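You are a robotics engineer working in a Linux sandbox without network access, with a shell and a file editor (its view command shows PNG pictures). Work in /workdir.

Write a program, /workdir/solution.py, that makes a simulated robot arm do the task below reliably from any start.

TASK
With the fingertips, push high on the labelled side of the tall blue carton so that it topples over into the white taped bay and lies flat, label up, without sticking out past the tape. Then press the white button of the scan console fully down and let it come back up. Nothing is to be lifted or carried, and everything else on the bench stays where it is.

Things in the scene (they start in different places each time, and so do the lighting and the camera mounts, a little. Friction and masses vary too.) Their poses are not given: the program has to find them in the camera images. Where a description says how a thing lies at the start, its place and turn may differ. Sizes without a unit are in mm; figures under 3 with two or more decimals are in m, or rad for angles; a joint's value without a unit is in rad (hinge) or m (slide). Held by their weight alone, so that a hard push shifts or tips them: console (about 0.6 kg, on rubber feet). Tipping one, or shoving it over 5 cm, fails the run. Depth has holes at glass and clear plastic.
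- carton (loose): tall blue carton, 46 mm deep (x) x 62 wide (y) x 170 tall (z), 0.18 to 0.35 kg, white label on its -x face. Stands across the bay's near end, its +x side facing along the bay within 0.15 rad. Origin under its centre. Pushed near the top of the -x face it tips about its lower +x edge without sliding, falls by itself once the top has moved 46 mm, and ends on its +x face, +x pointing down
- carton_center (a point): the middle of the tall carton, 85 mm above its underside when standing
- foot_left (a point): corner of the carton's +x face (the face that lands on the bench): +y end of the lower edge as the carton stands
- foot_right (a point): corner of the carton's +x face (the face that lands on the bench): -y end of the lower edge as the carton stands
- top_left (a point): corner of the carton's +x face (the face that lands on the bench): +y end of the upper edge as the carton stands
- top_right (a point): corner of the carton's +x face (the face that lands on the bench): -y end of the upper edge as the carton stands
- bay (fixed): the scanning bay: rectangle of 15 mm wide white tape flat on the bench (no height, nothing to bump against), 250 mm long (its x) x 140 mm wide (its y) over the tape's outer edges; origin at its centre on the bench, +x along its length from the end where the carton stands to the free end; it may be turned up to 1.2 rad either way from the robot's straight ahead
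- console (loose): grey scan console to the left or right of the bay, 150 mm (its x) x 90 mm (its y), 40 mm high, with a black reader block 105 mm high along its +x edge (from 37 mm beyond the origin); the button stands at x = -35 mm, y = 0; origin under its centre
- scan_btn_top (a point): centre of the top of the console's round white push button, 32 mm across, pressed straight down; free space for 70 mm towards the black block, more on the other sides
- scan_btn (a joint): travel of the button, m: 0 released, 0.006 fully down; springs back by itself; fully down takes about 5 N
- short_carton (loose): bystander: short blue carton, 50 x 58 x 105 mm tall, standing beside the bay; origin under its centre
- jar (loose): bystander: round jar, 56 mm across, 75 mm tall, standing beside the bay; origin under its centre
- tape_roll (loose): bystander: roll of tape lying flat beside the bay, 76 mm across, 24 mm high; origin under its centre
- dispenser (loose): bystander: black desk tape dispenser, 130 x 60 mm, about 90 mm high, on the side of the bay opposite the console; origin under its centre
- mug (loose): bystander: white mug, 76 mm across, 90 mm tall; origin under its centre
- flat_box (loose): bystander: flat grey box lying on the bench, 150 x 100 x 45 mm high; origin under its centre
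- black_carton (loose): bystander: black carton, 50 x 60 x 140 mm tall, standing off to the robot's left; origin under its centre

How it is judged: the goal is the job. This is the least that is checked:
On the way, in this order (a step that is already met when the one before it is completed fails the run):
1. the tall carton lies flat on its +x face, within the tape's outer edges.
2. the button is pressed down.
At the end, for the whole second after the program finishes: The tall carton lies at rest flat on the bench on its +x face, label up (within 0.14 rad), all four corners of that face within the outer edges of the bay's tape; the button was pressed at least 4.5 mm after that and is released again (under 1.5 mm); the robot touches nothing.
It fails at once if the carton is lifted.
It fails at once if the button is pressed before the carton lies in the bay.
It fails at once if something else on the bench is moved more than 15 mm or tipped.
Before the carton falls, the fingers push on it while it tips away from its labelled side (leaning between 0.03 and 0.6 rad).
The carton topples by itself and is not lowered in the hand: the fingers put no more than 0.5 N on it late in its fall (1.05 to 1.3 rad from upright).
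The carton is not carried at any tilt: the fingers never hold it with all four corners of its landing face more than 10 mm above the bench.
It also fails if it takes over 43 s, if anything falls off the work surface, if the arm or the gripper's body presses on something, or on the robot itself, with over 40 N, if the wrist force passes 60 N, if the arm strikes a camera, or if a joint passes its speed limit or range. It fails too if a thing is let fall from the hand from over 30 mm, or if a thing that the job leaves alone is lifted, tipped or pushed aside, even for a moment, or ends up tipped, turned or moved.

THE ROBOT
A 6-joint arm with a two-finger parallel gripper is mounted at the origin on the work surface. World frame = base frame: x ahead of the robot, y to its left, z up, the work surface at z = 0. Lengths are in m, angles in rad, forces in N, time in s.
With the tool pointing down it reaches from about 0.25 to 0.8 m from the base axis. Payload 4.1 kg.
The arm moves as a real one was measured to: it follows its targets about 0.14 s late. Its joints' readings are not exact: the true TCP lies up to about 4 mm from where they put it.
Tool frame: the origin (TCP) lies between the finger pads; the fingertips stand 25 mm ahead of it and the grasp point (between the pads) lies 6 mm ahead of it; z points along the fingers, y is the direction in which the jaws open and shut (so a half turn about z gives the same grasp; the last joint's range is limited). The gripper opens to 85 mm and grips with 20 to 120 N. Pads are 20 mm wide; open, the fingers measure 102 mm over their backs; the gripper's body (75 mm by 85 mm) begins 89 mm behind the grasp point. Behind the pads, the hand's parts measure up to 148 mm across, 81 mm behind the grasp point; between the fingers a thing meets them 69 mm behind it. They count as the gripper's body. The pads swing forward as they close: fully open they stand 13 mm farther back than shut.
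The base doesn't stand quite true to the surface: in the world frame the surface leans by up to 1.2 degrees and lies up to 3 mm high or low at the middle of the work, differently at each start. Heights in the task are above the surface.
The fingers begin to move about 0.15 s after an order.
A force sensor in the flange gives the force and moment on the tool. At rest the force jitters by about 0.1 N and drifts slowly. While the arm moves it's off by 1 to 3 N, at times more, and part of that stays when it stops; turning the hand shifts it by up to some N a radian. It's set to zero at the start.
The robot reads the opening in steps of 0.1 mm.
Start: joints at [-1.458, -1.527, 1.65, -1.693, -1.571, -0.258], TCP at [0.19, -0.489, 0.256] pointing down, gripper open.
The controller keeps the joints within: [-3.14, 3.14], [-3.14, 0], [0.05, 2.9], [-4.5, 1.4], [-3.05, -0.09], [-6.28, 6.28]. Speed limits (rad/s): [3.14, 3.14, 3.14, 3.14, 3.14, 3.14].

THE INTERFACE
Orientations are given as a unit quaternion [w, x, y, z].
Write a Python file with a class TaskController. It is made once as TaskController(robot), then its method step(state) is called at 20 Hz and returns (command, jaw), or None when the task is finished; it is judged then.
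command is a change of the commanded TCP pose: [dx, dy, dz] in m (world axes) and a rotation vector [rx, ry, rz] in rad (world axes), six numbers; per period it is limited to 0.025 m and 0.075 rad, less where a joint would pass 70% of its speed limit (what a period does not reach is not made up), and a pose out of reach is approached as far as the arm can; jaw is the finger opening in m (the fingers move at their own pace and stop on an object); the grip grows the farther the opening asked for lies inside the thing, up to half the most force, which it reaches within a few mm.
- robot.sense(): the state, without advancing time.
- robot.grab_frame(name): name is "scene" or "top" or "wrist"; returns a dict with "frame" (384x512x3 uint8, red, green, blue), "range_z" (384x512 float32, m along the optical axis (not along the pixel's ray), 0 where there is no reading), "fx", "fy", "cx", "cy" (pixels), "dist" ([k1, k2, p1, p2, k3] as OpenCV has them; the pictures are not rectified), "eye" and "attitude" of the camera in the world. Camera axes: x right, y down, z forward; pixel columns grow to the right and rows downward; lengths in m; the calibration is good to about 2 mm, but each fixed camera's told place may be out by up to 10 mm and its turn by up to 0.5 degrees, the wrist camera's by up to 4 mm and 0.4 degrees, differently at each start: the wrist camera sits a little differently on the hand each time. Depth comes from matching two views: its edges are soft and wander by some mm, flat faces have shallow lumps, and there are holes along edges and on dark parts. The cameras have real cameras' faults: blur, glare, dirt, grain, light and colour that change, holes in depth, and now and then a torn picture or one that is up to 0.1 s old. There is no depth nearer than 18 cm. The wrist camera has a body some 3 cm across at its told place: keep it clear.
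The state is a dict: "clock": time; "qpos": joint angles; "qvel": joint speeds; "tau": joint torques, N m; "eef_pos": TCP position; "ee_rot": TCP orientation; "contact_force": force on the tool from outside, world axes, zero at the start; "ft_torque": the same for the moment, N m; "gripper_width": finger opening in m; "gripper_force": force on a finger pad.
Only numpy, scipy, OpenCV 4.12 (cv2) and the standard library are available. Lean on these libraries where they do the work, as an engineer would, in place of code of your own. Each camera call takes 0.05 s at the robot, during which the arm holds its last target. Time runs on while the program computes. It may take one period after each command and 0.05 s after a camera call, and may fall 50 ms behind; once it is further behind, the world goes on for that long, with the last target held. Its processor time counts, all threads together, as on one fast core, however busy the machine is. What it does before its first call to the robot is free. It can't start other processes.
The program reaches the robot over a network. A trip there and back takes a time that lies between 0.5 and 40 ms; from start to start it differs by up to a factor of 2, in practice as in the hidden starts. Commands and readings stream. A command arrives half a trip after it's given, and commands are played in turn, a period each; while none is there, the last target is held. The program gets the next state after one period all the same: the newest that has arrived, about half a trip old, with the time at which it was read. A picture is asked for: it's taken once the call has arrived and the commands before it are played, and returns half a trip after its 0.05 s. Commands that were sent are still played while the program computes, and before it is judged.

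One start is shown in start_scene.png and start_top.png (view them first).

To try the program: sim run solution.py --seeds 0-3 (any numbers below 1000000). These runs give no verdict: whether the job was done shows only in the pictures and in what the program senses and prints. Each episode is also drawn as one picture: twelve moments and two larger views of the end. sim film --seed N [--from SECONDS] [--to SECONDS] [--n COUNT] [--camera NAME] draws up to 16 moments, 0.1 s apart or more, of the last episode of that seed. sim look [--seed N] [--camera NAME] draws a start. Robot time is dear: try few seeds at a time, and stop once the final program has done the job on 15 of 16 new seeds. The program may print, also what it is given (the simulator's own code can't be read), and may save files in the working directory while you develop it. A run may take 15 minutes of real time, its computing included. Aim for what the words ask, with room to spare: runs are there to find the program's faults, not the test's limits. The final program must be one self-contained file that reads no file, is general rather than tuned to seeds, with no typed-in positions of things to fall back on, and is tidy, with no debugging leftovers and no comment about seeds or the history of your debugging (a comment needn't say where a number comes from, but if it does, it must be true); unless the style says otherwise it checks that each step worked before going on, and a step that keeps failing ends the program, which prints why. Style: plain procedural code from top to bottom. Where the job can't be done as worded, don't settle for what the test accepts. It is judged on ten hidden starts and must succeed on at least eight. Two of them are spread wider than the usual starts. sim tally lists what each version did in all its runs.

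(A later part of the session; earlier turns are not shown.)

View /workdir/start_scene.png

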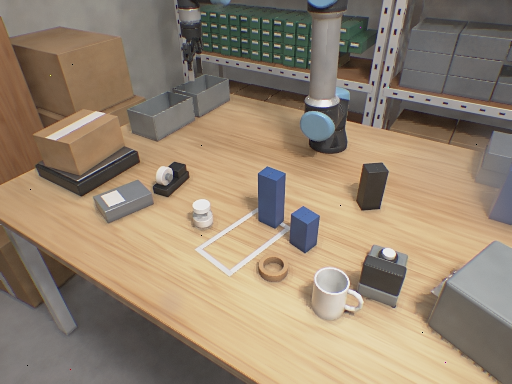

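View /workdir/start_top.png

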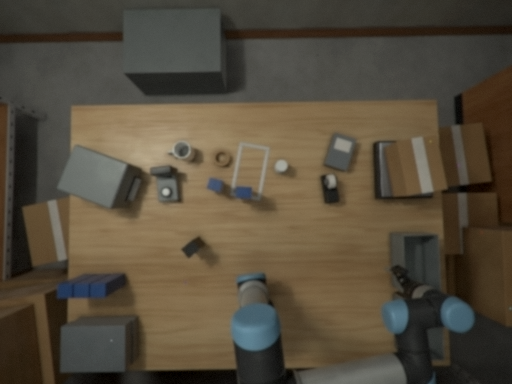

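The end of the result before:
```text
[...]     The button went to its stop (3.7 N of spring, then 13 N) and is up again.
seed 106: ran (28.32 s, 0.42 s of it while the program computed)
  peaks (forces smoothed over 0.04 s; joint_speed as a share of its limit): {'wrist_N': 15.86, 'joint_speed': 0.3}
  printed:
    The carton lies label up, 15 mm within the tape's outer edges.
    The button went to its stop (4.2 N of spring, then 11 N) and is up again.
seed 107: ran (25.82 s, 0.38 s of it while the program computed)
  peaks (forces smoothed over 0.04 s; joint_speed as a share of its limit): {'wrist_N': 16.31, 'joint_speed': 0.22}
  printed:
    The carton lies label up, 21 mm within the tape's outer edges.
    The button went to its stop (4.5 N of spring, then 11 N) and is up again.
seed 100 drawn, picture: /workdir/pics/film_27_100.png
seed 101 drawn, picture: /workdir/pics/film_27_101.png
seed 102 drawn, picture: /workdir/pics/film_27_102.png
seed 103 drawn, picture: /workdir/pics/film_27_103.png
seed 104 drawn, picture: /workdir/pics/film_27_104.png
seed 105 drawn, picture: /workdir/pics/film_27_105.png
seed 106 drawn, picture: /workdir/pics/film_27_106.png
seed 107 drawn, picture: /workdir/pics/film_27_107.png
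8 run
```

```bash
cd /workdir; sim film --seed 106 --from 6.5 --to 9.5 --n 12; sim film --seed 100 --from 16 --to 26 --n 8 --camera wrist; ls -t pics | head -4
```

View /workdir/pics/film_27_106.png

```text
picture: /workdir/pics/part_0_106.png
picture: /workdir/pics/part_1_100.png
part_1_100.png
part_0_106.png
film_27_107.png
film_27_106.png
```

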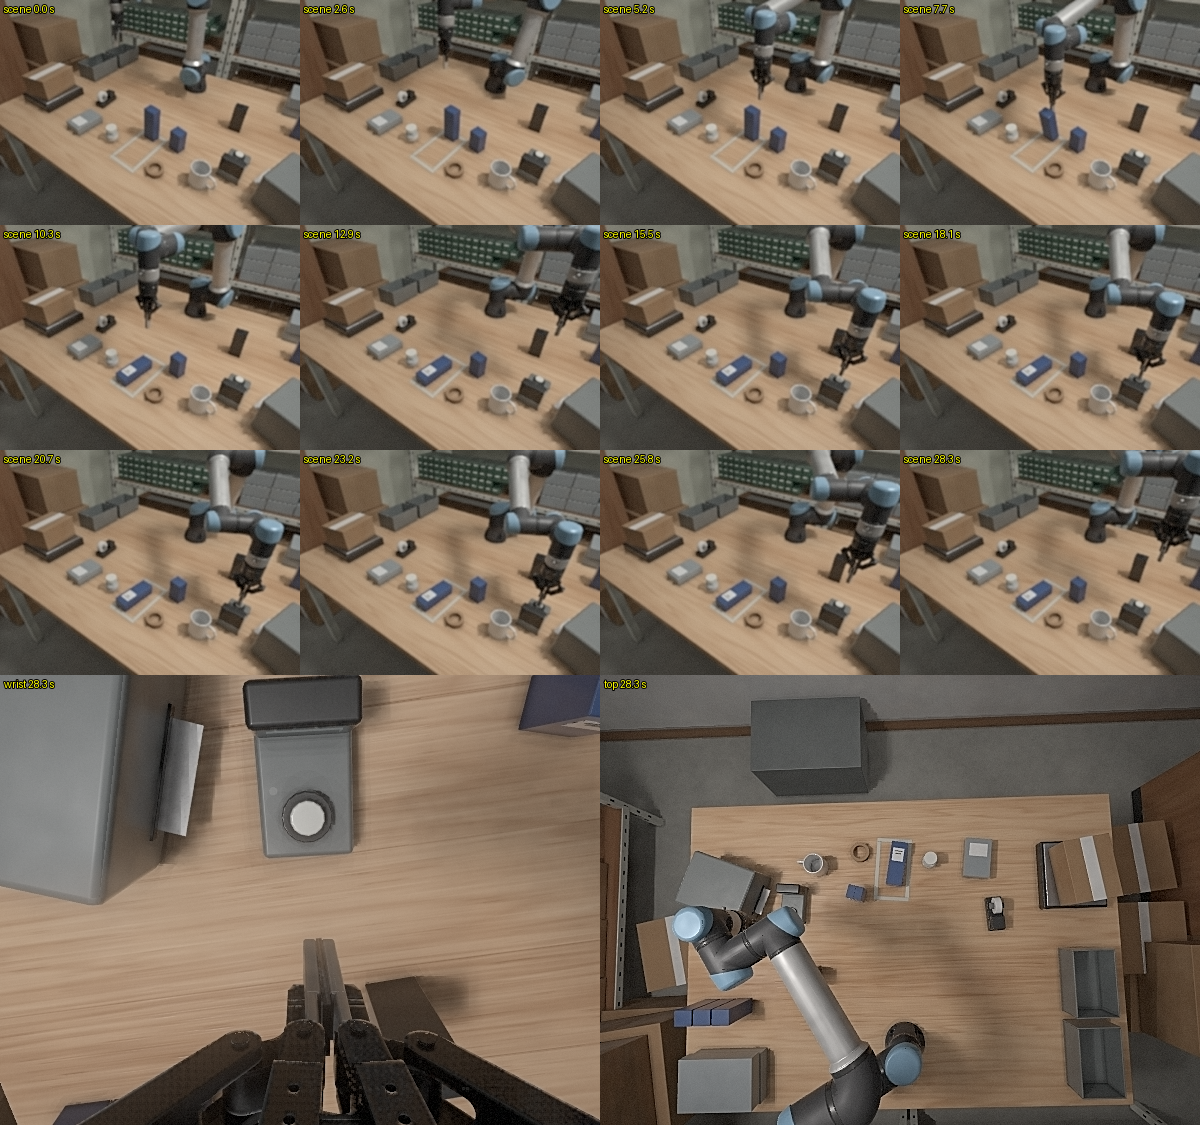

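View /workdir/pics/part_0_106.png

View /workdir/pics/part_1_100.png

```bash
cd /workdir; cat solution.py
```

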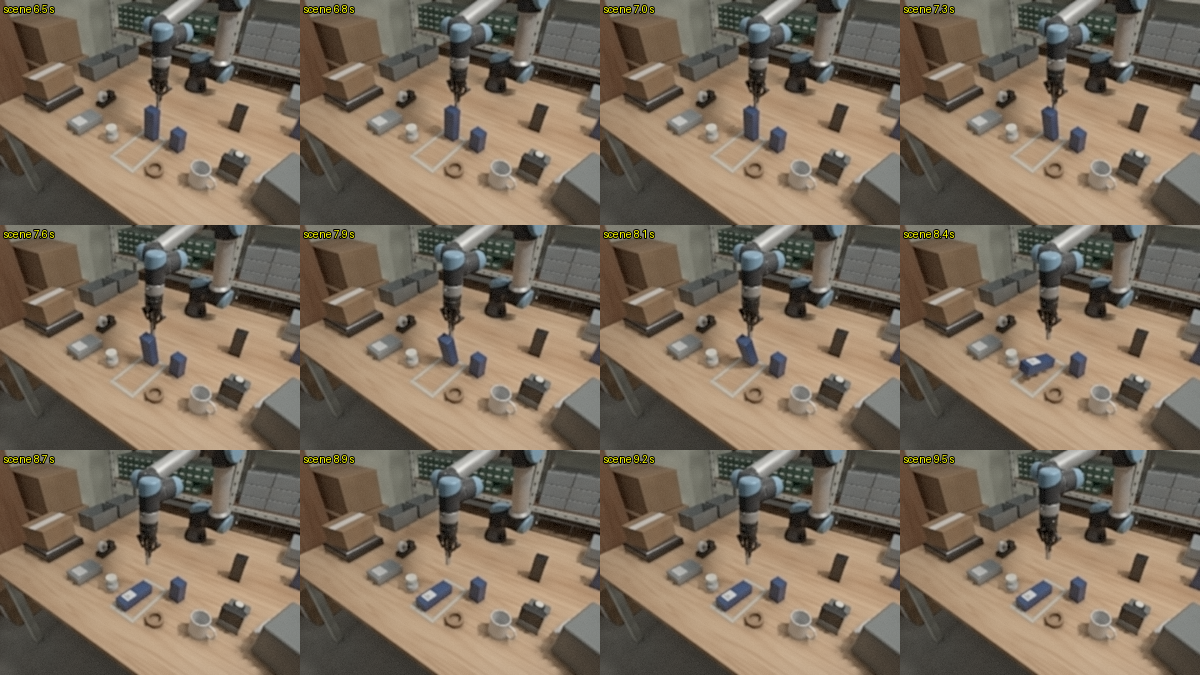

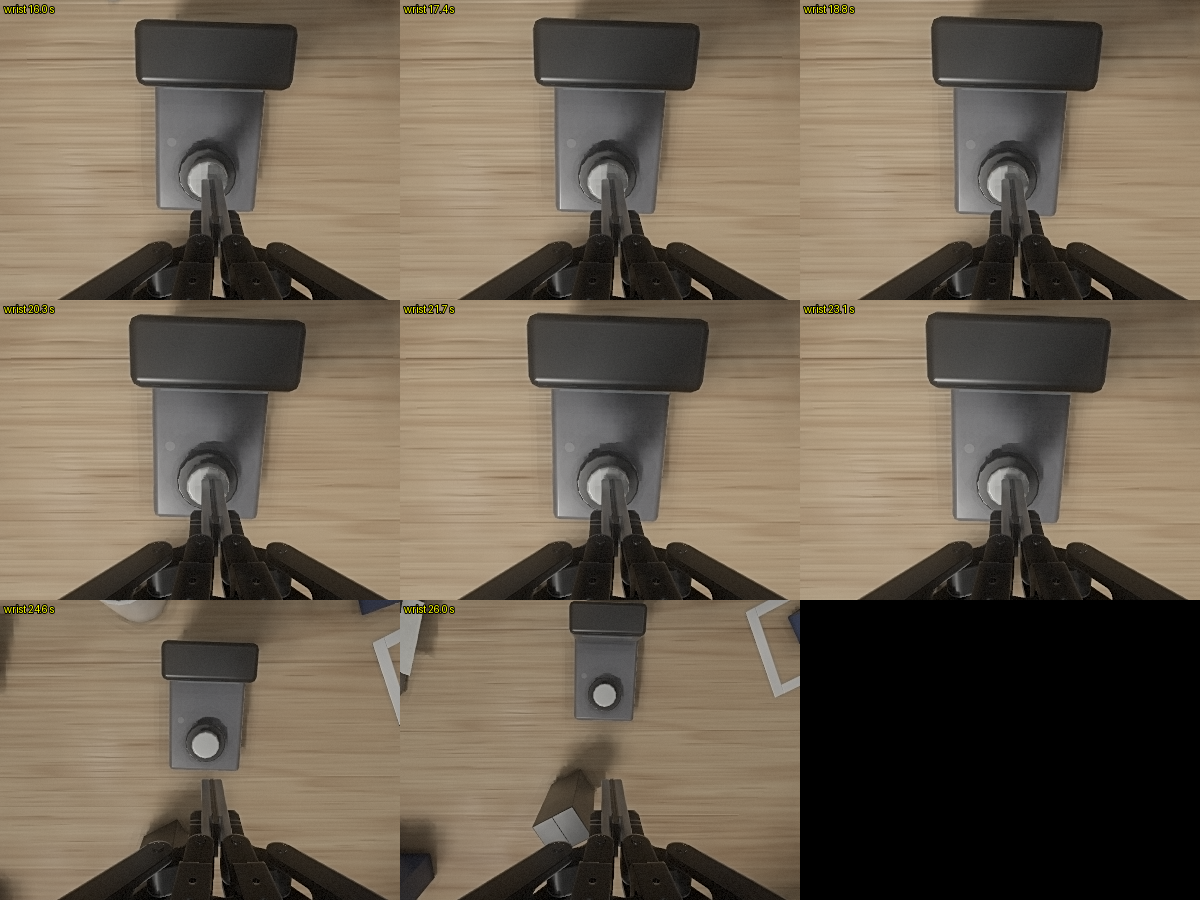

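```text
"""Topple the tall carton into the taped bay, then press the scan button."""
import cv2
import numpy as np
from scipy import ndimage, optimize
from scipy.spatial.transform import Rotation

# Sizes of the things, m.
CARTON_DEPTH, CARTON_WIDTH, CARTON_HEIGHT = 0.046, 0.062, 0.170
BAY_LENGTH, BAY_WIDTH, TAPE_WIDTH = 0.250, 0.140, 0.015
CONSOLE_LENGTH, CONSOLE_WIDTH, DECK_HEIGHT = 0.150, 0.090, 0.040
BLOCK_X, BLOCK_HEIGHT = 0.037, 0.105
BUTTON_X, BUTTON_RADIUS, BUTTON_TRAVEL = -0.035, 0.016, 0.006
BUTTON_FORCE = 5.0  # N, fully down

# The robot.
PERIOD = 0.05
TIP_AHEAD = 0.025
PAD_HALF_WIDTH = 0.010
WORK_CENTRE, WORK_HALF = np.array([0.45, 0.0]), 0.75  # the square of bench that is searched
VIEW_Z, VIEW_REACH = 0.29, (0.28, 0.72)  # TCP height and reach for travelling and looking
VIEW_SIDESTEPS = (0.0, 0.06, -0.06)  # a failed look is repeated from aside, past glare or dirt

# The push and the press.
PUSH_HEIGHT, PUSH_GAP, PUSH_STROKE, PUSH_SPEED = 0.150, 0.022, 0.058, 0.035
PUSH_BLOCKED = 8.0  # N, far more than tipping the carton takes
PRESS_GAP, PRESS_SPEED, PRESS_FORCE = 0.012, 0.003, 9.0


class StepFailed(Exception):
    """A step did not work; the message says why."""


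# ---------------------------------------------------------------- geometry

def rotation(quaternion):
    return Rotation.from_quat(np.roll(quaternion, -1))


def heading(yaw):
    return np.array([np.cos(yaw), np.sin(yaw)])


def axes(yaw):
    """Rows are the x and y axes of a frame turned by yaw."""
    return np.array([heading(yaw), heading(yaw + np.pi / 2)])


def facing(yaw, direction):
    """Of yaw and its opposite, the one that points along direction."""
    x, y = heading(yaw) * np.copysign(1, heading(yaw) @ direction)
    return np.arctan2(y, x)


def grid(centre, half, cell):
    """World xy of the cells of a square map."""
    n = round(half / cell)
    return np.moveaxis(np.mgrid[-n:n + 1, -n:n + 1], 0, -1) * cell + centre


def outside(local, length, width):
    """How far points lie outside a rectangle about the origin (negative within)."""
    return np.maximum(abs(local[..., 0]) - length / 2, abs(local[..., 1]) - width / 2)


# -------------------------------------------------------------- perception

def look(robot, camera):
    """Median of three pictures as a point cloud, with heights above the bench."""
    shots = [robot.grab_frame(camera) for _ in range(3)]
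    view = dict(shots[-1])
    for key in ("frame", "range_z"):
        a, b, c = (shot[key] for shot in shots)
        view[key] = np.clip(c, np.minimum(a, b), np.maximum(a, b))
    view["K"] = np.array([[view["fx"], 0, view["cx"]], [0, view["fy"], view["cy"]], [0, 0, 1]])
    view["R"] = rotation(view["attitude"]).as_matrix()

    rows, cols = np.nonzero(view["range_z"])
    rays = cv2.undistortPoints(np.c_[cols, rows].astype(float), view["K"], view["dist"])[:, 0]
    points = np.c_[rays, np.ones(len(rays))] * view["range_z"][rows, cols, None]
    points = points @ view["R"].T + view["eye"]

    sample = points[::11]
    sample = sample[np.hypot(sample[:, 0], sample[:, 1]) < 0.95]
    terms = np.c_[sample[:, :2], np.ones(len(sample))]
    plane = np.zeros(3)
    for band in (0.035, 0.015, 0.008, 0.006):
        near = abs(sample[:, 2] - terms @ plane) < band
        plane = np.linalg.lstsq(terms[near], sample[near, 2], rcond=None)[0]

    view.update(plane=plane, xy=points[:, :2])
    view["height"] = points[:, 2] - bench_z(view, view["xy"])
    return view


def bench_z(view, xy):
    return xy @ view["plane"][:2] + view["plane"][2]


def height_map(view, centre, half, cell):
    """Greatest height in each cell of a square map; NaN where nothing was seen."""
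    n = round(half / cell)
    index = np.rint((view["xy"] - centre) / cell).astype(int)
    within = (abs(index[:, 0]) <= n) & (abs(index[:, 1]) <= n)
    heights = np.full((2 * n + 1, 2 * n + 1), np.nan)
    np.fmax.at(heights, tuple((index[within] + n).T), view["height"][within])
    return heights


def colour_map(view, xy, level):
    """The picture redrawn on a map at a level above the bench, and where something hides it."""
    points = np.dstack([xy, bench_z(view, xy) + level])
    local = (points - view["eye"]) @ view["R"]
    pixels = cv2.projectPoints(local.reshape(-1, 3), np.zeros(3), np.zeros(3), view["K"], view["dist"])[0]
    pixels = pixels.reshape(xy.shape).astype(np.float32)
    colour = cv2.remap(view["frame"], pixels, None, cv2.INTER_LINEAR, borderMode=cv2.BORDER_REPLICATE)
    depth = cv2.remap(cv2.medianBlur(view["range_z"], 5), pixels, None, cv2.INTER_NEAREST)
    return colour.astype(np.float32), depth < local[..., 2] - 0.015


def best_match(layers, paint, half, cell, yaws):
    """Slide and turn a template over maps; returns the best score, its cell and its yaw.

    paint turns coordinates in the thing's own frame into one kernel for each layer.
    """
    patch = grid(0, half, cell)
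    best = (-np.inf, None, None)
    for yaw in yaws:
        kernels = paint(patch @ axes(yaw).T)
        score = sum(cv2.filter2D(layer, -1, kernel.astype(np.float32), borderType=cv2.BORDER_CONSTANT)
                    for layer, kernel in zip(layers, kernels))
        if score.max() > best[0]:
            best = (score.max(), np.unravel_index(score.argmax(), score.shape), yaw)
    return best


def find_top_faces(view, level, length, width, centre, half, tolerance):
    """Centre and yaw (of the length, up to a half turn) of each box top of this size, best fit first."""
    cell = 0.007
    n = round(half / cell)
    heights = height_map(view, centre, half, cell)
    labels, count = ndimage.label(heights > level - 0.012, np.ones((3, 3)))
    cut_off = np.r_[labels[0], labels[-1], labels[:, 0], labels[:, -1]]
    high = view["height"] > level - 0.012
    xy, height = view["xy"][high], view["height"][high]
    owner = ndimage.map_coordinates(labels, np.rint((xy - centre) / cell).T + n, order=0)
    faces = []
    for label in np.setdiff1d(np.arange(1, count + 1), cut_off):
        mine = owner == label
        if mine.sum() < 40 or abs(np.percentile(height[mine], 70) - level) > 0.010:
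            continue
        middle, sides, degrees = cv2.minAreaRect(xy[mine].astype(np.float32))
        if (sides[0] > sides[1]) != (length > width):
            sides, degrees = sides[::-1], degrees + 90
        misfit = np.hypot(sides[0] - length, sides[1] - width)
        if misfit < tolerance:
            faces.append((misfit, middle, np.radians(degrees)))
    return [(np.array(middle), yaw) for _, middle, yaw in sorted(faces)]


def paint_bay(local):
    off_tape = abs(outside(local, BAY_LENGTH - TAPE_WIDTH, BAY_WIDTH - TAPE_WIDTH))
    tape = off_tape < TAPE_WIDTH / 2
    verge = (off_tape > 0.7 * TAPE_WIDTH) & (off_tape < 1.3 * TAPE_WIDTH)
    return [tape / tape.sum() - verge / verge.sum()]


def find_bay(view, near, half):
    """Centre and yaw (up to a half turn) of the tape rectangle, or None."""
    cell = 0.002
    xy = grid(near, half, cell)
    colour, hidden = colour_map(view, xy, 0)
    colour = np.log(cv2.GaussianBlur(colour, (0, 0), 1.2) + 5)
    white = colour[..., 2] - 0.7 * colour[..., 0]
    white[hidden] = np.median(white)
    stripes = cv2.morphologyEx(white, cv2.MORPH_TOPHAT, np.ones((15, 15))) * ~hidden
    _, at, yaw = best_match([stripes[::2, ::2]], paint_bay, 0.17, 2 * cell, np.arange(0, np.pi, 0.06))

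    local = grid(0, BAY_LENGTH / 2, 0.0025).reshape(-1, 2)
    limits = np.array([BAY_LENGTH - TAPE_WIDTH, BAY_WIDTH - TAPE_WIDTH]) / 2
    on_side = (abs(abs(local) - limits) < 1e-6) & (abs(local) < limits - TAPE_WIDTH)[:, ::-1]
    line, normal = local[on_side.any(1)], (on_side * np.sign(local))[on_side.any(1)]

    def along_tape(image, pose, offset):
        points = (line + offset * normal) @ axes(pose[2]) + pose[:2]
        return ndimage.map_coordinates(image, ((points - xy[0, 0]) / cell).T, order=1)

    smooth = cv2.GaussianBlur(stripes, (0, 0), 1.5)
    pose = np.r_[xy[::2, ::2][at], yaw]
    simplex = pose + np.vstack([np.zeros(3), np.diag([0.003, 0.003, 0.03])])
    pose = optimize.minimize(lambda p: -along_tape(smooth, p, 0).mean(), pose, method="Nelder-Mead",
                             options={"initial_simplex": simplex}).x
    verge = np.maximum(along_tape(white, pose, TAPE_WIDTH), along_tape(white, pose, -TAPE_WIDTH))
    seen = np.mean(along_tape(white, pose, 0) > verge + 0.03)
    return (pose[:2], pose[2]) if seen > 0.55 else None


def paint_console(local):
    beyond = outside(local, CONSOLE_LENGTH, CONSOLE_WIDTH)
    deck = (beyond < -0.005) & (local[..., 0] < BLOCK_X - 0.008)
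    block = (beyond < -0.005) & (local[..., 0] > BLOCK_X + 0.005)
    bench = (beyond > 0.008) & (beyond < 0.020)
    return [zone / zone.sum() / 3 for zone in (deck, block, bench)]


def find_console(view, centre, half):
    """Centre and yaw of the console, from its stepped shape, or None."""
    cell = 0.007
    heights = height_map(view, centre, half, cell)
    bands = ((DECK_HEIGHT - 0.012, DECK_HEIGHT + 0.025), (BLOCK_HEIGHT - 0.012, BLOCK_HEIGHT + 0.015), (-0.02, 0.02))
    layers = [(2 * ((heights > low) & (heights < high)) - np.isfinite(heights)).astype(np.float32)
              for low, high in bands]
    score, at, yaw = best_match(layers, paint_console, 0.115, cell, np.arange(-np.pi, np.pi, np.pi / 24))
    return (grid(centre, half, cell)[at], yaw) if score > 0.5 else None


def find_button(view, near):
    """Centre and height of the white disc that stands proud of the console's deck, or None."""
    cell = 0.001
    raised = (np.linalg.norm(view["xy"] - near, axis=1) < 0.04) & (view["height"] > DECK_HEIGHT + 0.005)
    if raised.sum() < 100:
        return None
    xy = grid(near, 0.06, cell)
    colour, _ = colour_map(view, xy, np.percentile(view["height"][raised], 80))
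    radius = np.linalg.norm(grid(0, 1.5 * BUTTON_RADIUS, cell), axis=-1) / BUTTON_RADIUS
    disc, ring = radius < 0.95, (radius > 1.05) & (radius < 1.4)
    contrast = cv2.filter2D(np.log(colour.min(axis=2) + 5), -1, disc / disc.sum() - ring / ring.sum())
    contrast[np.linalg.norm(xy - near, axis=-1) > 0.04] = 0
    centre = xy[np.unravel_index(contrast.argmax(), contrast.shape)]
    heights = view["height"][np.linalg.norm(view["xy"] - centre, axis=1) < 0.75 * BUTTON_RADIUS]
    if contrast.max() < 0.15 or len(heights) < 30:
        return None
    low, height, high = np.percentile(heights, [10, 50, 90])
    return (centre, height) if height > DECK_HEIGHT + BUTTON_TRAVEL and high - low < 0.004 else None


def label_is_up(view, centre, yaw):
    """Whether the far half of the lying carton has a patch much paler than its blue."""
    xy = grid(centre, 0.1, 0.002)
    red = colour_map(view, xy, CARTON_DEPTH)[0][..., 0]
    local = (xy - centre) @ axes(yaw).T
    face = outside(local, CARTON_HEIGHT, CARTON_WIDTH) < -0.006
    return np.percentile(red[face & (local[..., 0] > 0)], 70) > 1.3 * np.percentile(red[face], 20)


# ------------------------------------------------------------------ motion
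# These and the steps below are generators: each yields a command and is sent the next state.

def hold(seconds):
    for _ in range(round(seconds / PERIOD)):
        state = yield np.zeros(6)
    return state


def move(xy, z, yaw, speed):
    """Move the TCP along a straight line, tool down, and check that it arrived."""
    state = yield from hold(PERIOD)
    goal = Rotation.from_euler("xz", [np.pi, yaw])
    for _ in range(4):
        shift = np.r_[xy, z] - state["eef_pos"]
        turn = (goal * rotation(state["ee_rot"]).inv()).as_rotvec()
        distance, angle = np.linalg.norm(shift), np.linalg.norm(turn)
        if distance < 0.0015 and angle < 0.01:
            return state
        steps = int(np.pi / 2 * max(distance / speed, angle / 1.2, 0.3) / PERIOD) + 1
        for share in -np.diff(np.cos(np.linspace(0, np.pi, steps + 1))) / 2:
            yield share * np.r_[shift, turn]
        state = yield from hold(0.35)
    raise StepFailed(f"the arm did not reach {np.r_[xy, z].round(3)}")


def look_from(robot, xy, yaw, back, aside):
    """Take a wrist view with the TCP high up, set back and aside from xy."""
    stand = xy + np.array([-back, aside]) @ axes(yaw)
    reach = np.linalg.norm(stand)
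    yield from move(stand * np.clip(reach, *VIEW_REACH) / reach, VIEW_Z, yaw, 0.4)
    return look(robot, "wrist")


def advance(direction, distance, speed, limit):
    """Go straight on from rest until the distance is done or the resistance passes limit.

    Returns the travel and the resistance at each period.
    """
    rest = []
    for _ in range(4):
        state = yield np.zeros(6)
        rest.append(state["contact_force"])
    start, tare = state["eef_pos"], np.mean(rest, axis=0)
    travel, force = [], []
    for _ in range(round(distance / speed / PERIOD)):
        state = yield np.r_[direction * speed * PERIOD, 0, 0, 0]
        travel.append((state["eef_pos"] - start) @ direction)
        force.append((tare - state["contact_force"]) @ direction)
        if min(force[-2:]) > limit:
            break
    return np.array(travel), np.array(force)


# ------------------------------------------------------------------- steps

def survey_bay(robot):
    """From the fixed cameras: the tall carton's place, and the bay's place and direction."""
    for camera in ("top", "scene") * 2:
        view = look(robot, camera)
        tops = find_top_faces(view, CARTON_HEIGHT, CARTON_DEPTH, CARTON_WIDTH, WORK_CENTRE, WORK_HALF, 0.035)
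        for carton, _ in tops:
            found = find_bay(view, carton, 0.29)
            if found:
                bay, yaw = found[0], facing(found[1], found[0] - carton)
                along, across = axes(yaw) @ (bay - carton)
                if abs(along - BAY_LENGTH / 2) < 0.07 and abs(across) < BAY_WIDTH / 2:
                    return carton, bay, yaw
    raise StepFailed("no tall carton was found standing at the end of a taped bay")


def survey_console(robot):
    """From the fixed cameras: the button's place, and the hand's yaw that best clears the block."""
    for camera in ("top", "scene") * 2:
        found = find_console(look(robot, camera), WORK_CENTRE, WORK_HALF)
        if found:
            console, yaw = found
            return console + BUTTON_X * heading(yaw), facing(yaw, console)
    raise StepFailed("the console was not found")


def measure_standing(robot, near, bay_yaw):
    """Centre of the standing carton's top, its yaw and the bench's z under it, or None."""
    for aside in VIEW_SIDESTEPS:
        view = yield from look_from(robot, near, bay_yaw, 0.08, aside)
        tops = find_top_faces(view, CARTON_HEIGHT, CARTON_DEPTH, CARTON_WIDTH, near, 0.11, 0.014)
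        for centre, yaw in tops:
            yaw = facing(yaw, heading(bay_yaw))
            if np.cos(yaw - bay_yaw) > np.cos(0.4):
                return centre, yaw, bench_z(view, centre)
    return None


def push_carton(centre, yaw, floor):
    """Push square on the labelled face until the carton is past its balance, and let it fall."""
    start = centre - (CARTON_DEPTH / 2 + PAD_HALF_WIDTH + PUSH_GAP) * heading(yaw)
    z = floor + PUSH_HEIGHT + TIP_AHEAD
    yield from move(start, z + 0.05, yaw, 0.25)
    yield from move(start, z, yaw, 0.15)
    _, force = yield from advance(np.r_[heading(yaw), 0], PUSH_GAP + PUSH_STROKE, PUSH_SPEED, PUSH_BLOCKED)
    if force[-1] > PUSH_BLOCKED:
        yield from move(start, z, yaw, 2 * PUSH_SPEED)
    state = yield from hold(0.7)
    yield from move(state["eef_pos"][:2], z + 0.05, yaw, 0.25)


def measure_lying(robot, bay, bay_yaw):
    """How far within the tape's outer edges the carton lies flat, label up; None if it does not lie so."""
    for aside in VIEW_SIDESTEPS:
        view = yield from look_from(robot, bay, bay_yaw, 0.045, aside)
        for centre, yaw in find_top_faces(view, CARTON_DEPTH, CARTON_HEIGHT, CARTON_WIDTH, bay, 0.2, 0.02):
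            yaw = facing(yaw, heading(bay_yaw))
            if not label_is_up(view, centre, yaw):
                continue
            # The tape in this same view is the better reference, unless glare has washed it out.
            tape = find_bay(view, bay, 0.18)
            if tape and np.linalg.norm(tape[0] - bay) < 0.015:
                bay, bay_yaw = tape
            corners = np.array([[1, 1], [1, -1], [-1, 1], [-1, -1]]) * [CARTON_HEIGHT / 2, CARTON_WIDTH / 2]
            corners = corners @ axes(yaw) + centre
            return -outside((corners - bay) @ axes(bay_yaw).T, BAY_LENGTH, BAY_WIDTH).max()
    return None


def topple_carton(robot, carton, bay, bay_yaw):
    for attempt in range(2):
        standing = yield from measure_standing(robot, carton, bay_yaw)
        if standing is None:
            raise StepFailed("the carton neither stands nor lies label up at the bay" if attempt
                             else "the wrist camera did not find the standing carton")
        if attempt == 0:
            bay = bay + standing[0] - carton  # takes out the fixed camera's offset
        yield from push_carton(*standing)
        margin = yield from measure_lying(robot, bay, bay_yaw)
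        if margin is None:
            continue
        if margin < 0:
            raise StepFailed(f"the carton sticks out {-1000 * margin:.0f} mm past the tape")
        print(f"The carton lies label up, {1000 * margin:.0f} mm within the tape's outer edges.")
        return
    raise StepFailed("the carton does not lie label up in the bay after two pushes")


def measure_button(robot, near, yaw):
    """The button's centre, its height and the bench's z under it."""
    for aside in VIEW_SIDESTEPS:
        view = yield from look_from(robot, near, yaw, 0.05, aside)
        found = find_button(view, near)
        if found:
            return *found, bench_z(view, found[0])
    raise StepFailed("the wrist camera did not find the button")


def press_button(robot, button, yaw):
    button, height, floor = yield from measure_button(robot, button, yaw)
    for _ in range(2):
        z = floor + height + TIP_AHEAD
        yield from move(button, z + 0.12, yaw, 0.25)
        yield from move(button, z + PRESS_GAP, yaw, 0.18)
        travel, force = yield from advance(np.array([0, 0, -1.0]), 2 * PRESS_GAP + BUTTON_TRAVEL,
                                           PRESS_SPEED, PRESS_FORCE)
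        yield from hold(0.3)
        yield from move(button, z + 0.12, yaw, 0.15)

        button, height_now, floor = yield from measure_button(robot, button, yaw)
        if height - height_now > 0.0015:
            raise StepFailed("the button did not come back up")
        # Fully down feels like a spring that builds up over the button's travel, then a hard stop.
        free, sprung = np.interp(travel[-1] - 0.0015 - np.array([BUTTON_TRAVEL, 0]),
                                 np.maximum.accumulate(travel), ndimage.median_filter(force, 9))
        if force[-1] > PRESS_FORCE and sprung - free > BUTTON_FORCE / 2:
            print(f"The button went to its stop ({sprung - free:.1f} N of spring, then {force[-1]:.0f} N)"
                  " and is up again.")
            return
    raise StepFailed("the button did not go fully down in two presses")


def job(robot):
    yield
    try:
        carton, bay, bay_yaw = survey_bay(robot)
        button, button_yaw = survey_console(robot)
        yield from topple_carton(robot, carton, bay, bay_yaw)
        yield from press_button(robot, button, button_yaw)
    except StepFailed as failure:
        print(f"Stopped: {failure}.")


class TaskController:
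    def __init__(self, robot):
        self.job = job(robot)
        next(self.job)

    def step(self, state):
        try:
            return self.job.send(state), 0.0  # the fingers stay shut throughout
        except StopIteration:
            return None
```

```bash
cd /workdir; sim run solution.py --seeds 108-115; sim tally; python3 - <<'E'
import cv2,glob,numpy as np
T=[];S=[]
for s in range(100,116):
    im=cv2.imread(sorted(glob.glob(f'pics/film_*_{s}.png'))[-1])
    t=cv2.resize(im[790:1000,740:1060],(480,315),interpolation=cv2.INTER_CUBIC);cv2.putText(t,str(s),(5,20),0,.7,(0,255,255),2);T.append(t)
    a,b=im[:225,:300],im[450:675,900:]
    S.append(cv2.resize(np.clip(cv2.absdiff(a,b).astype(int)*3,0,255).astype('u1'),(480,360)))
for n,L in (('ends',T),('diffs',S)): cv2.imwrite(f'pics/{n}.png',np.vstack([np.hstack(L[i:i+4]) for i in range(0,16,4)]))
E
```

View /workdir/pics/ends.png

View /workdir/pics/diffs.png

```text
seed 108: ran (25.69 s, 0.42 s of it while the program computed)
  peaks (forces smoothed over 0.04 s; joint_speed as a share of its limit): {'wrist_N': 19.26, 'joint_speed': 0.3}
  printed:
    The carton lies label up, 21 mm within the tape's outer edges.
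    The button went to its stop (4.1 N of spring, then 13 N) and is up again.
seed 109: ran (26.79 s, 0.38 s of it while the program computed)
  peaks (forces smoothed over 0.04 s; joint_speed as a share of its limit): {'wrist_N': 16.83, 'joint_speed': 0.38}
  printed:
    The carton lies label up, 34 mm within the tape's outer edges.
    The button went to its stop (4.0 N of spring, then 11 N) and is up again.
seed 110: ran (27.9 s, 0.41 s of it while the program computed)
  peaks (forces smoothed over 0.04 s; joint_speed as a share of its limit): {'wrist_N': 16.41, 'joint_speed': 0.34}
  printed:
    The carton lies label up, 22 mm within the tape's outer edges.
    The button went to its stop (4.3 N of spring, then 11 N) and is up again.
seed 111: ran (26.23 s, 0.42 s of it while the program computed)
  peaks (forces smoothed over 0.04 s; joint_speed as a share of its limit): {'wrist_N': 17.05, 'joint_speed': 0.23}
  printed:
    The carton lies label up, 22 mm within the tape's outer edges.
    The button went to its stop (4.1 N of spring, then 11 N) and is up again.
seed 112: ran (28.09 s, 0.32 s of it while the program computed)
  peaks (forces smoothed over 0.04 s; joint_speed as a share of its limit): {'wrist_N': 17.51, 'joint_speed': 0.64}
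  printed:
    The carton lies label up, 23 mm within the tape's outer edges.
    The button went to its stop (4.2 N of spring, then 11 N) and is up again.
seed 113: ran (28.87 s, 0.33 s of it while the program computed)
  peaks (forces smoothed over 0.04 s; joint_speed as a share of its limit): {'wrist_N': 18.54, 'joint_speed': 0.29}
  printed:
    The carton lies label up, 29 mm within the tape's outer edges.
    The button went to its stop (4.1 N of spring, then 12 N) and is up again.
seed 114: ran (25.42 s, 0.39 s of it while the program computed)
  peaks (forces smoothed over 0.04 s; joint_speed as a share of its limit): {'wrist_N': 17.15, 'joint_speed': 0.23}
  printed:
    The carton lies label up, 36 mm within the tape's outer edges.
    The button went to its stop (4.2 N of spring, then 11 N) and is up again.
seed 115: ran (28.75 s, 0.4 s of it while the program computed)
  peaks (forces smoothed over 0.04 s; joint_speed as a share of its limit): {'wrist_N': 17.46, 'joint_speed': 0.56}
  printed:
    The carton lies label up, 14 mm within the tape's outer edges.
    The button went to its stop (3.9 N of spring, then 11 N) and is up again.
seed 108 drawn, picture: /workdir/pics/film_35_108.png
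seed 109 drawn, picture: /workdir/pics/film_35_109.png
seed 110 drawn, picture: /workdir/pics/film_35_110.png
seed 111 drawn, picture: /workdir/pics/film_35_111.png
seed 112 drawn, picture: /workdir/pics/film_35_112.png
seed 113 drawn, picture: /workdir/pics/film_35_113.png
seed 114 drawn, picture: /workdir/pics/film_35_114.png
seed 115 drawn, picture: /workdir/pics/film_35_115.png
8 run
version 1, dump.py: 2 runs, on seeds 0-1; peak wrist force 0 N, highest fall 0 mm, largest shift of a thing to be left alone 0 mm
version 2, dump.py: 10 runs, on seeds 2-11; peak wrist force 0 N, highest fall 0 mm, largest shift of a thing to be left alone 0 mm
version 3, dev.py: 4 runs, on seeds 0-3; peak wrist force 1 N, highest fall 0 mm, largest shift of a thing to be left alone 0 mm
version 4, dev.py: 3 runs, on seeds 4-6; peak wrist force 24 N, highest fall 0 mm, largest shift of a thing to be left alone 0 mm
version 5, solution.py as it stands: 16 runs, on seeds 100-115; peak wrist force 20 N, highest fall 0 mm, largest shift of a thing to be left alone 0 mm
```

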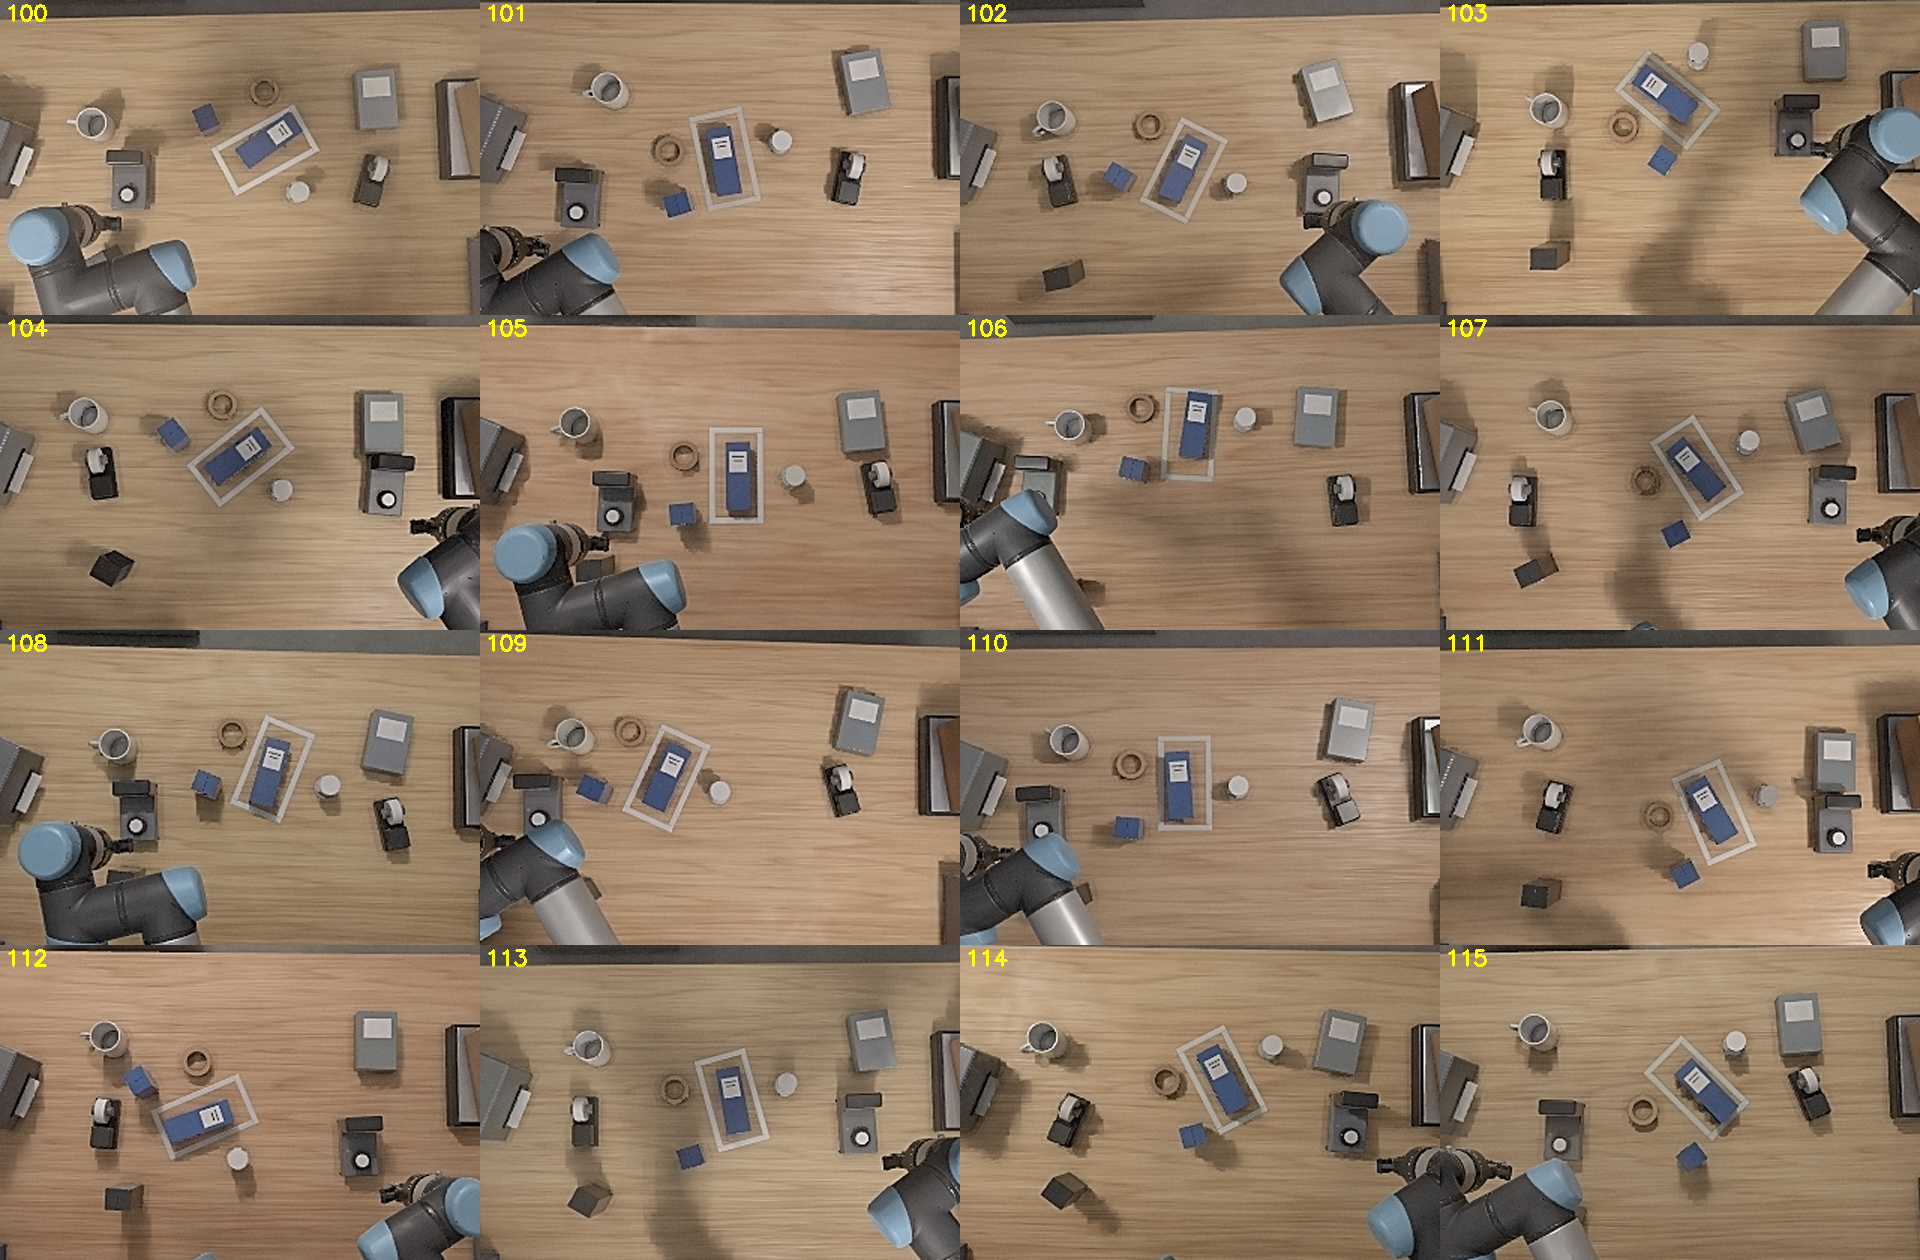

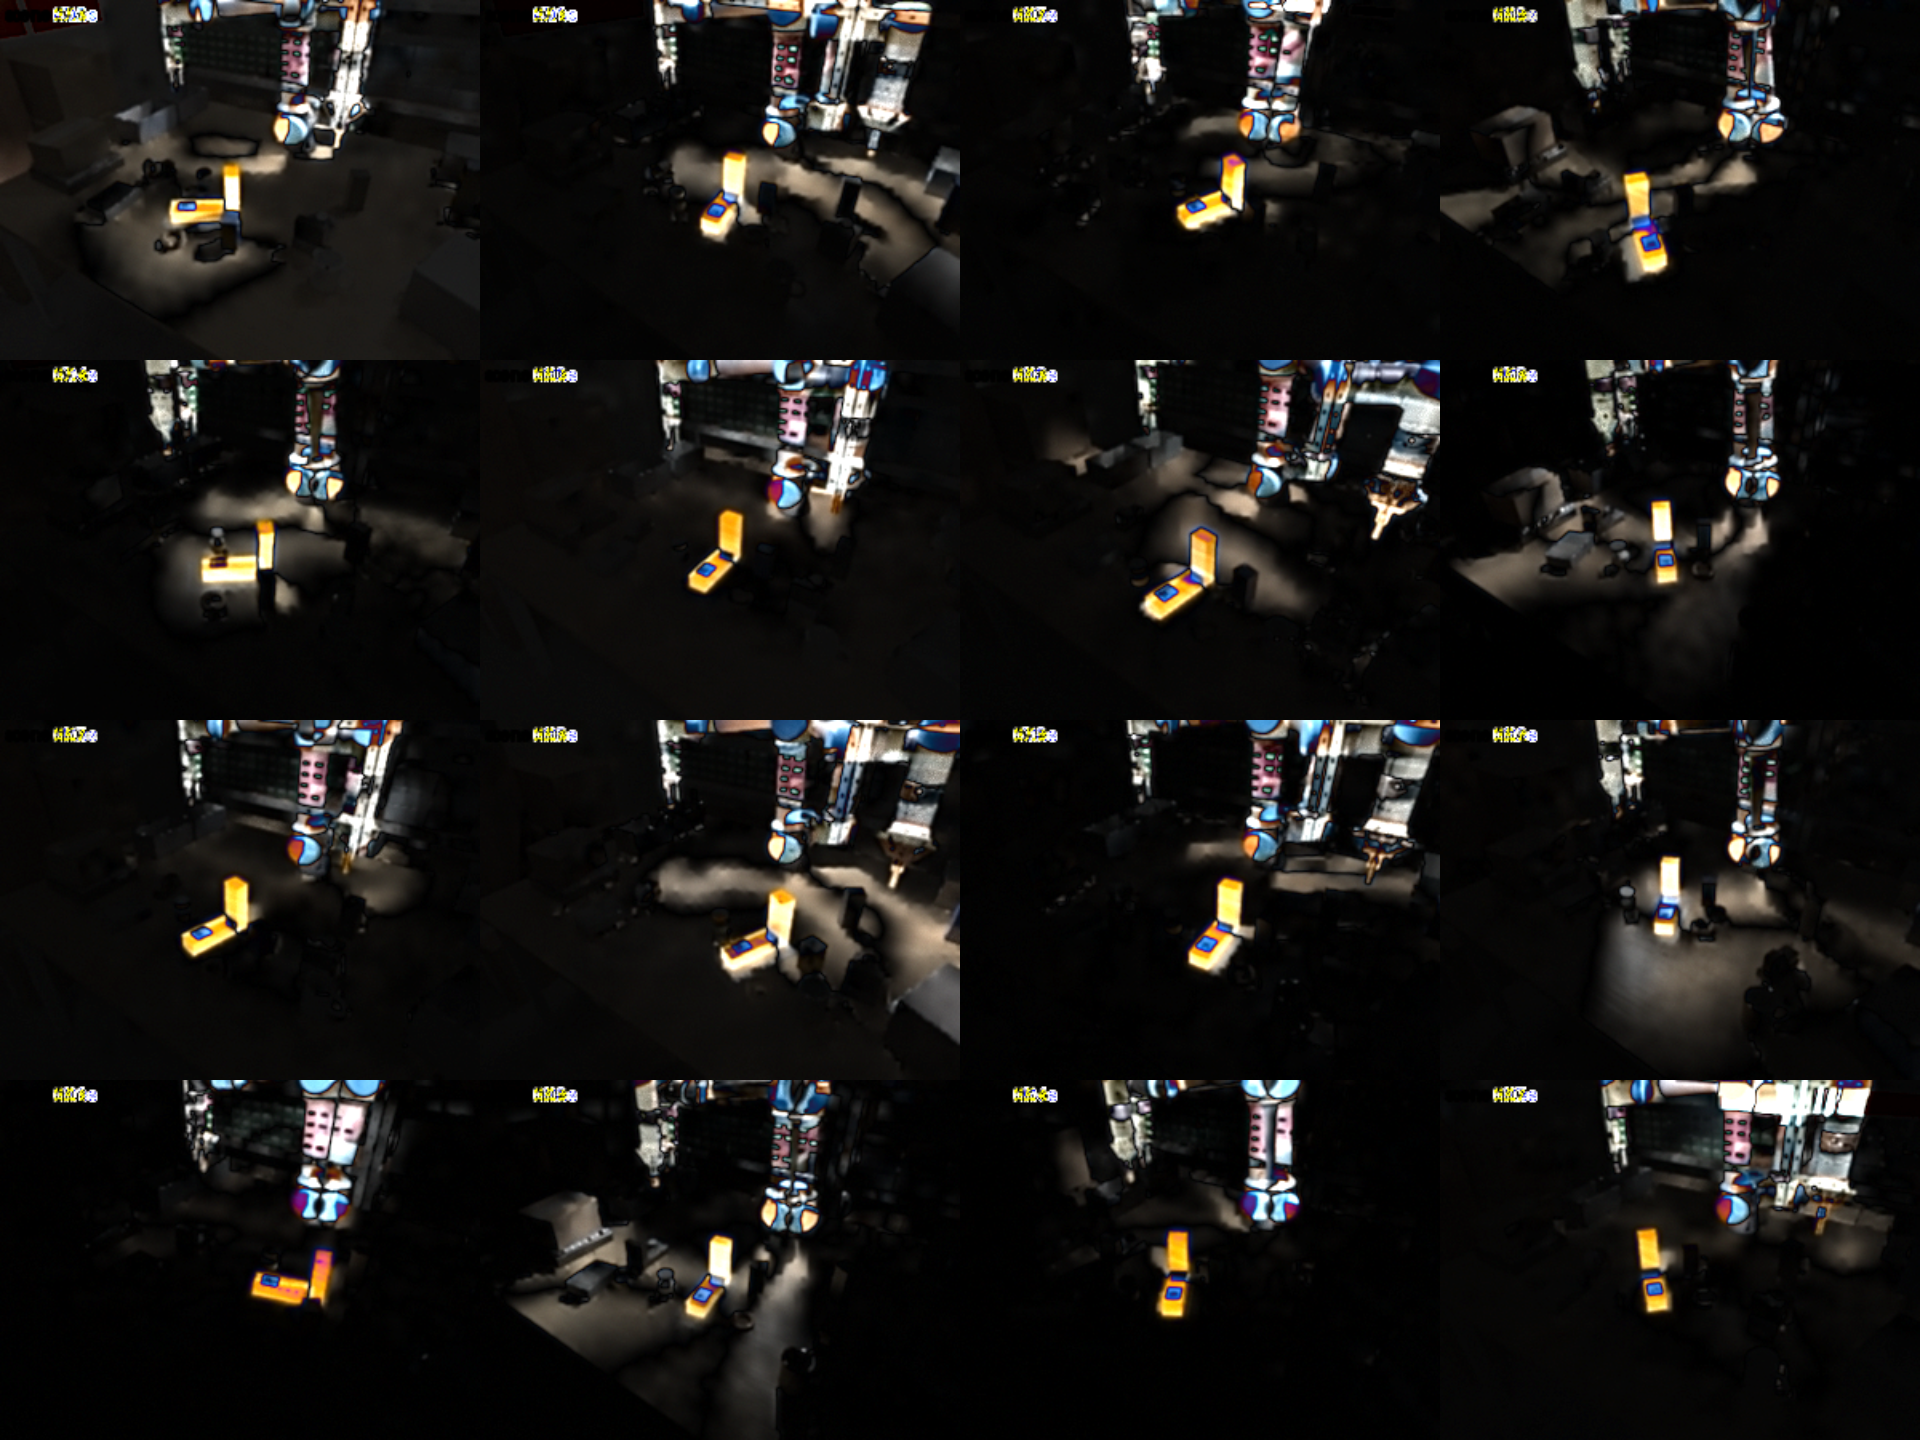

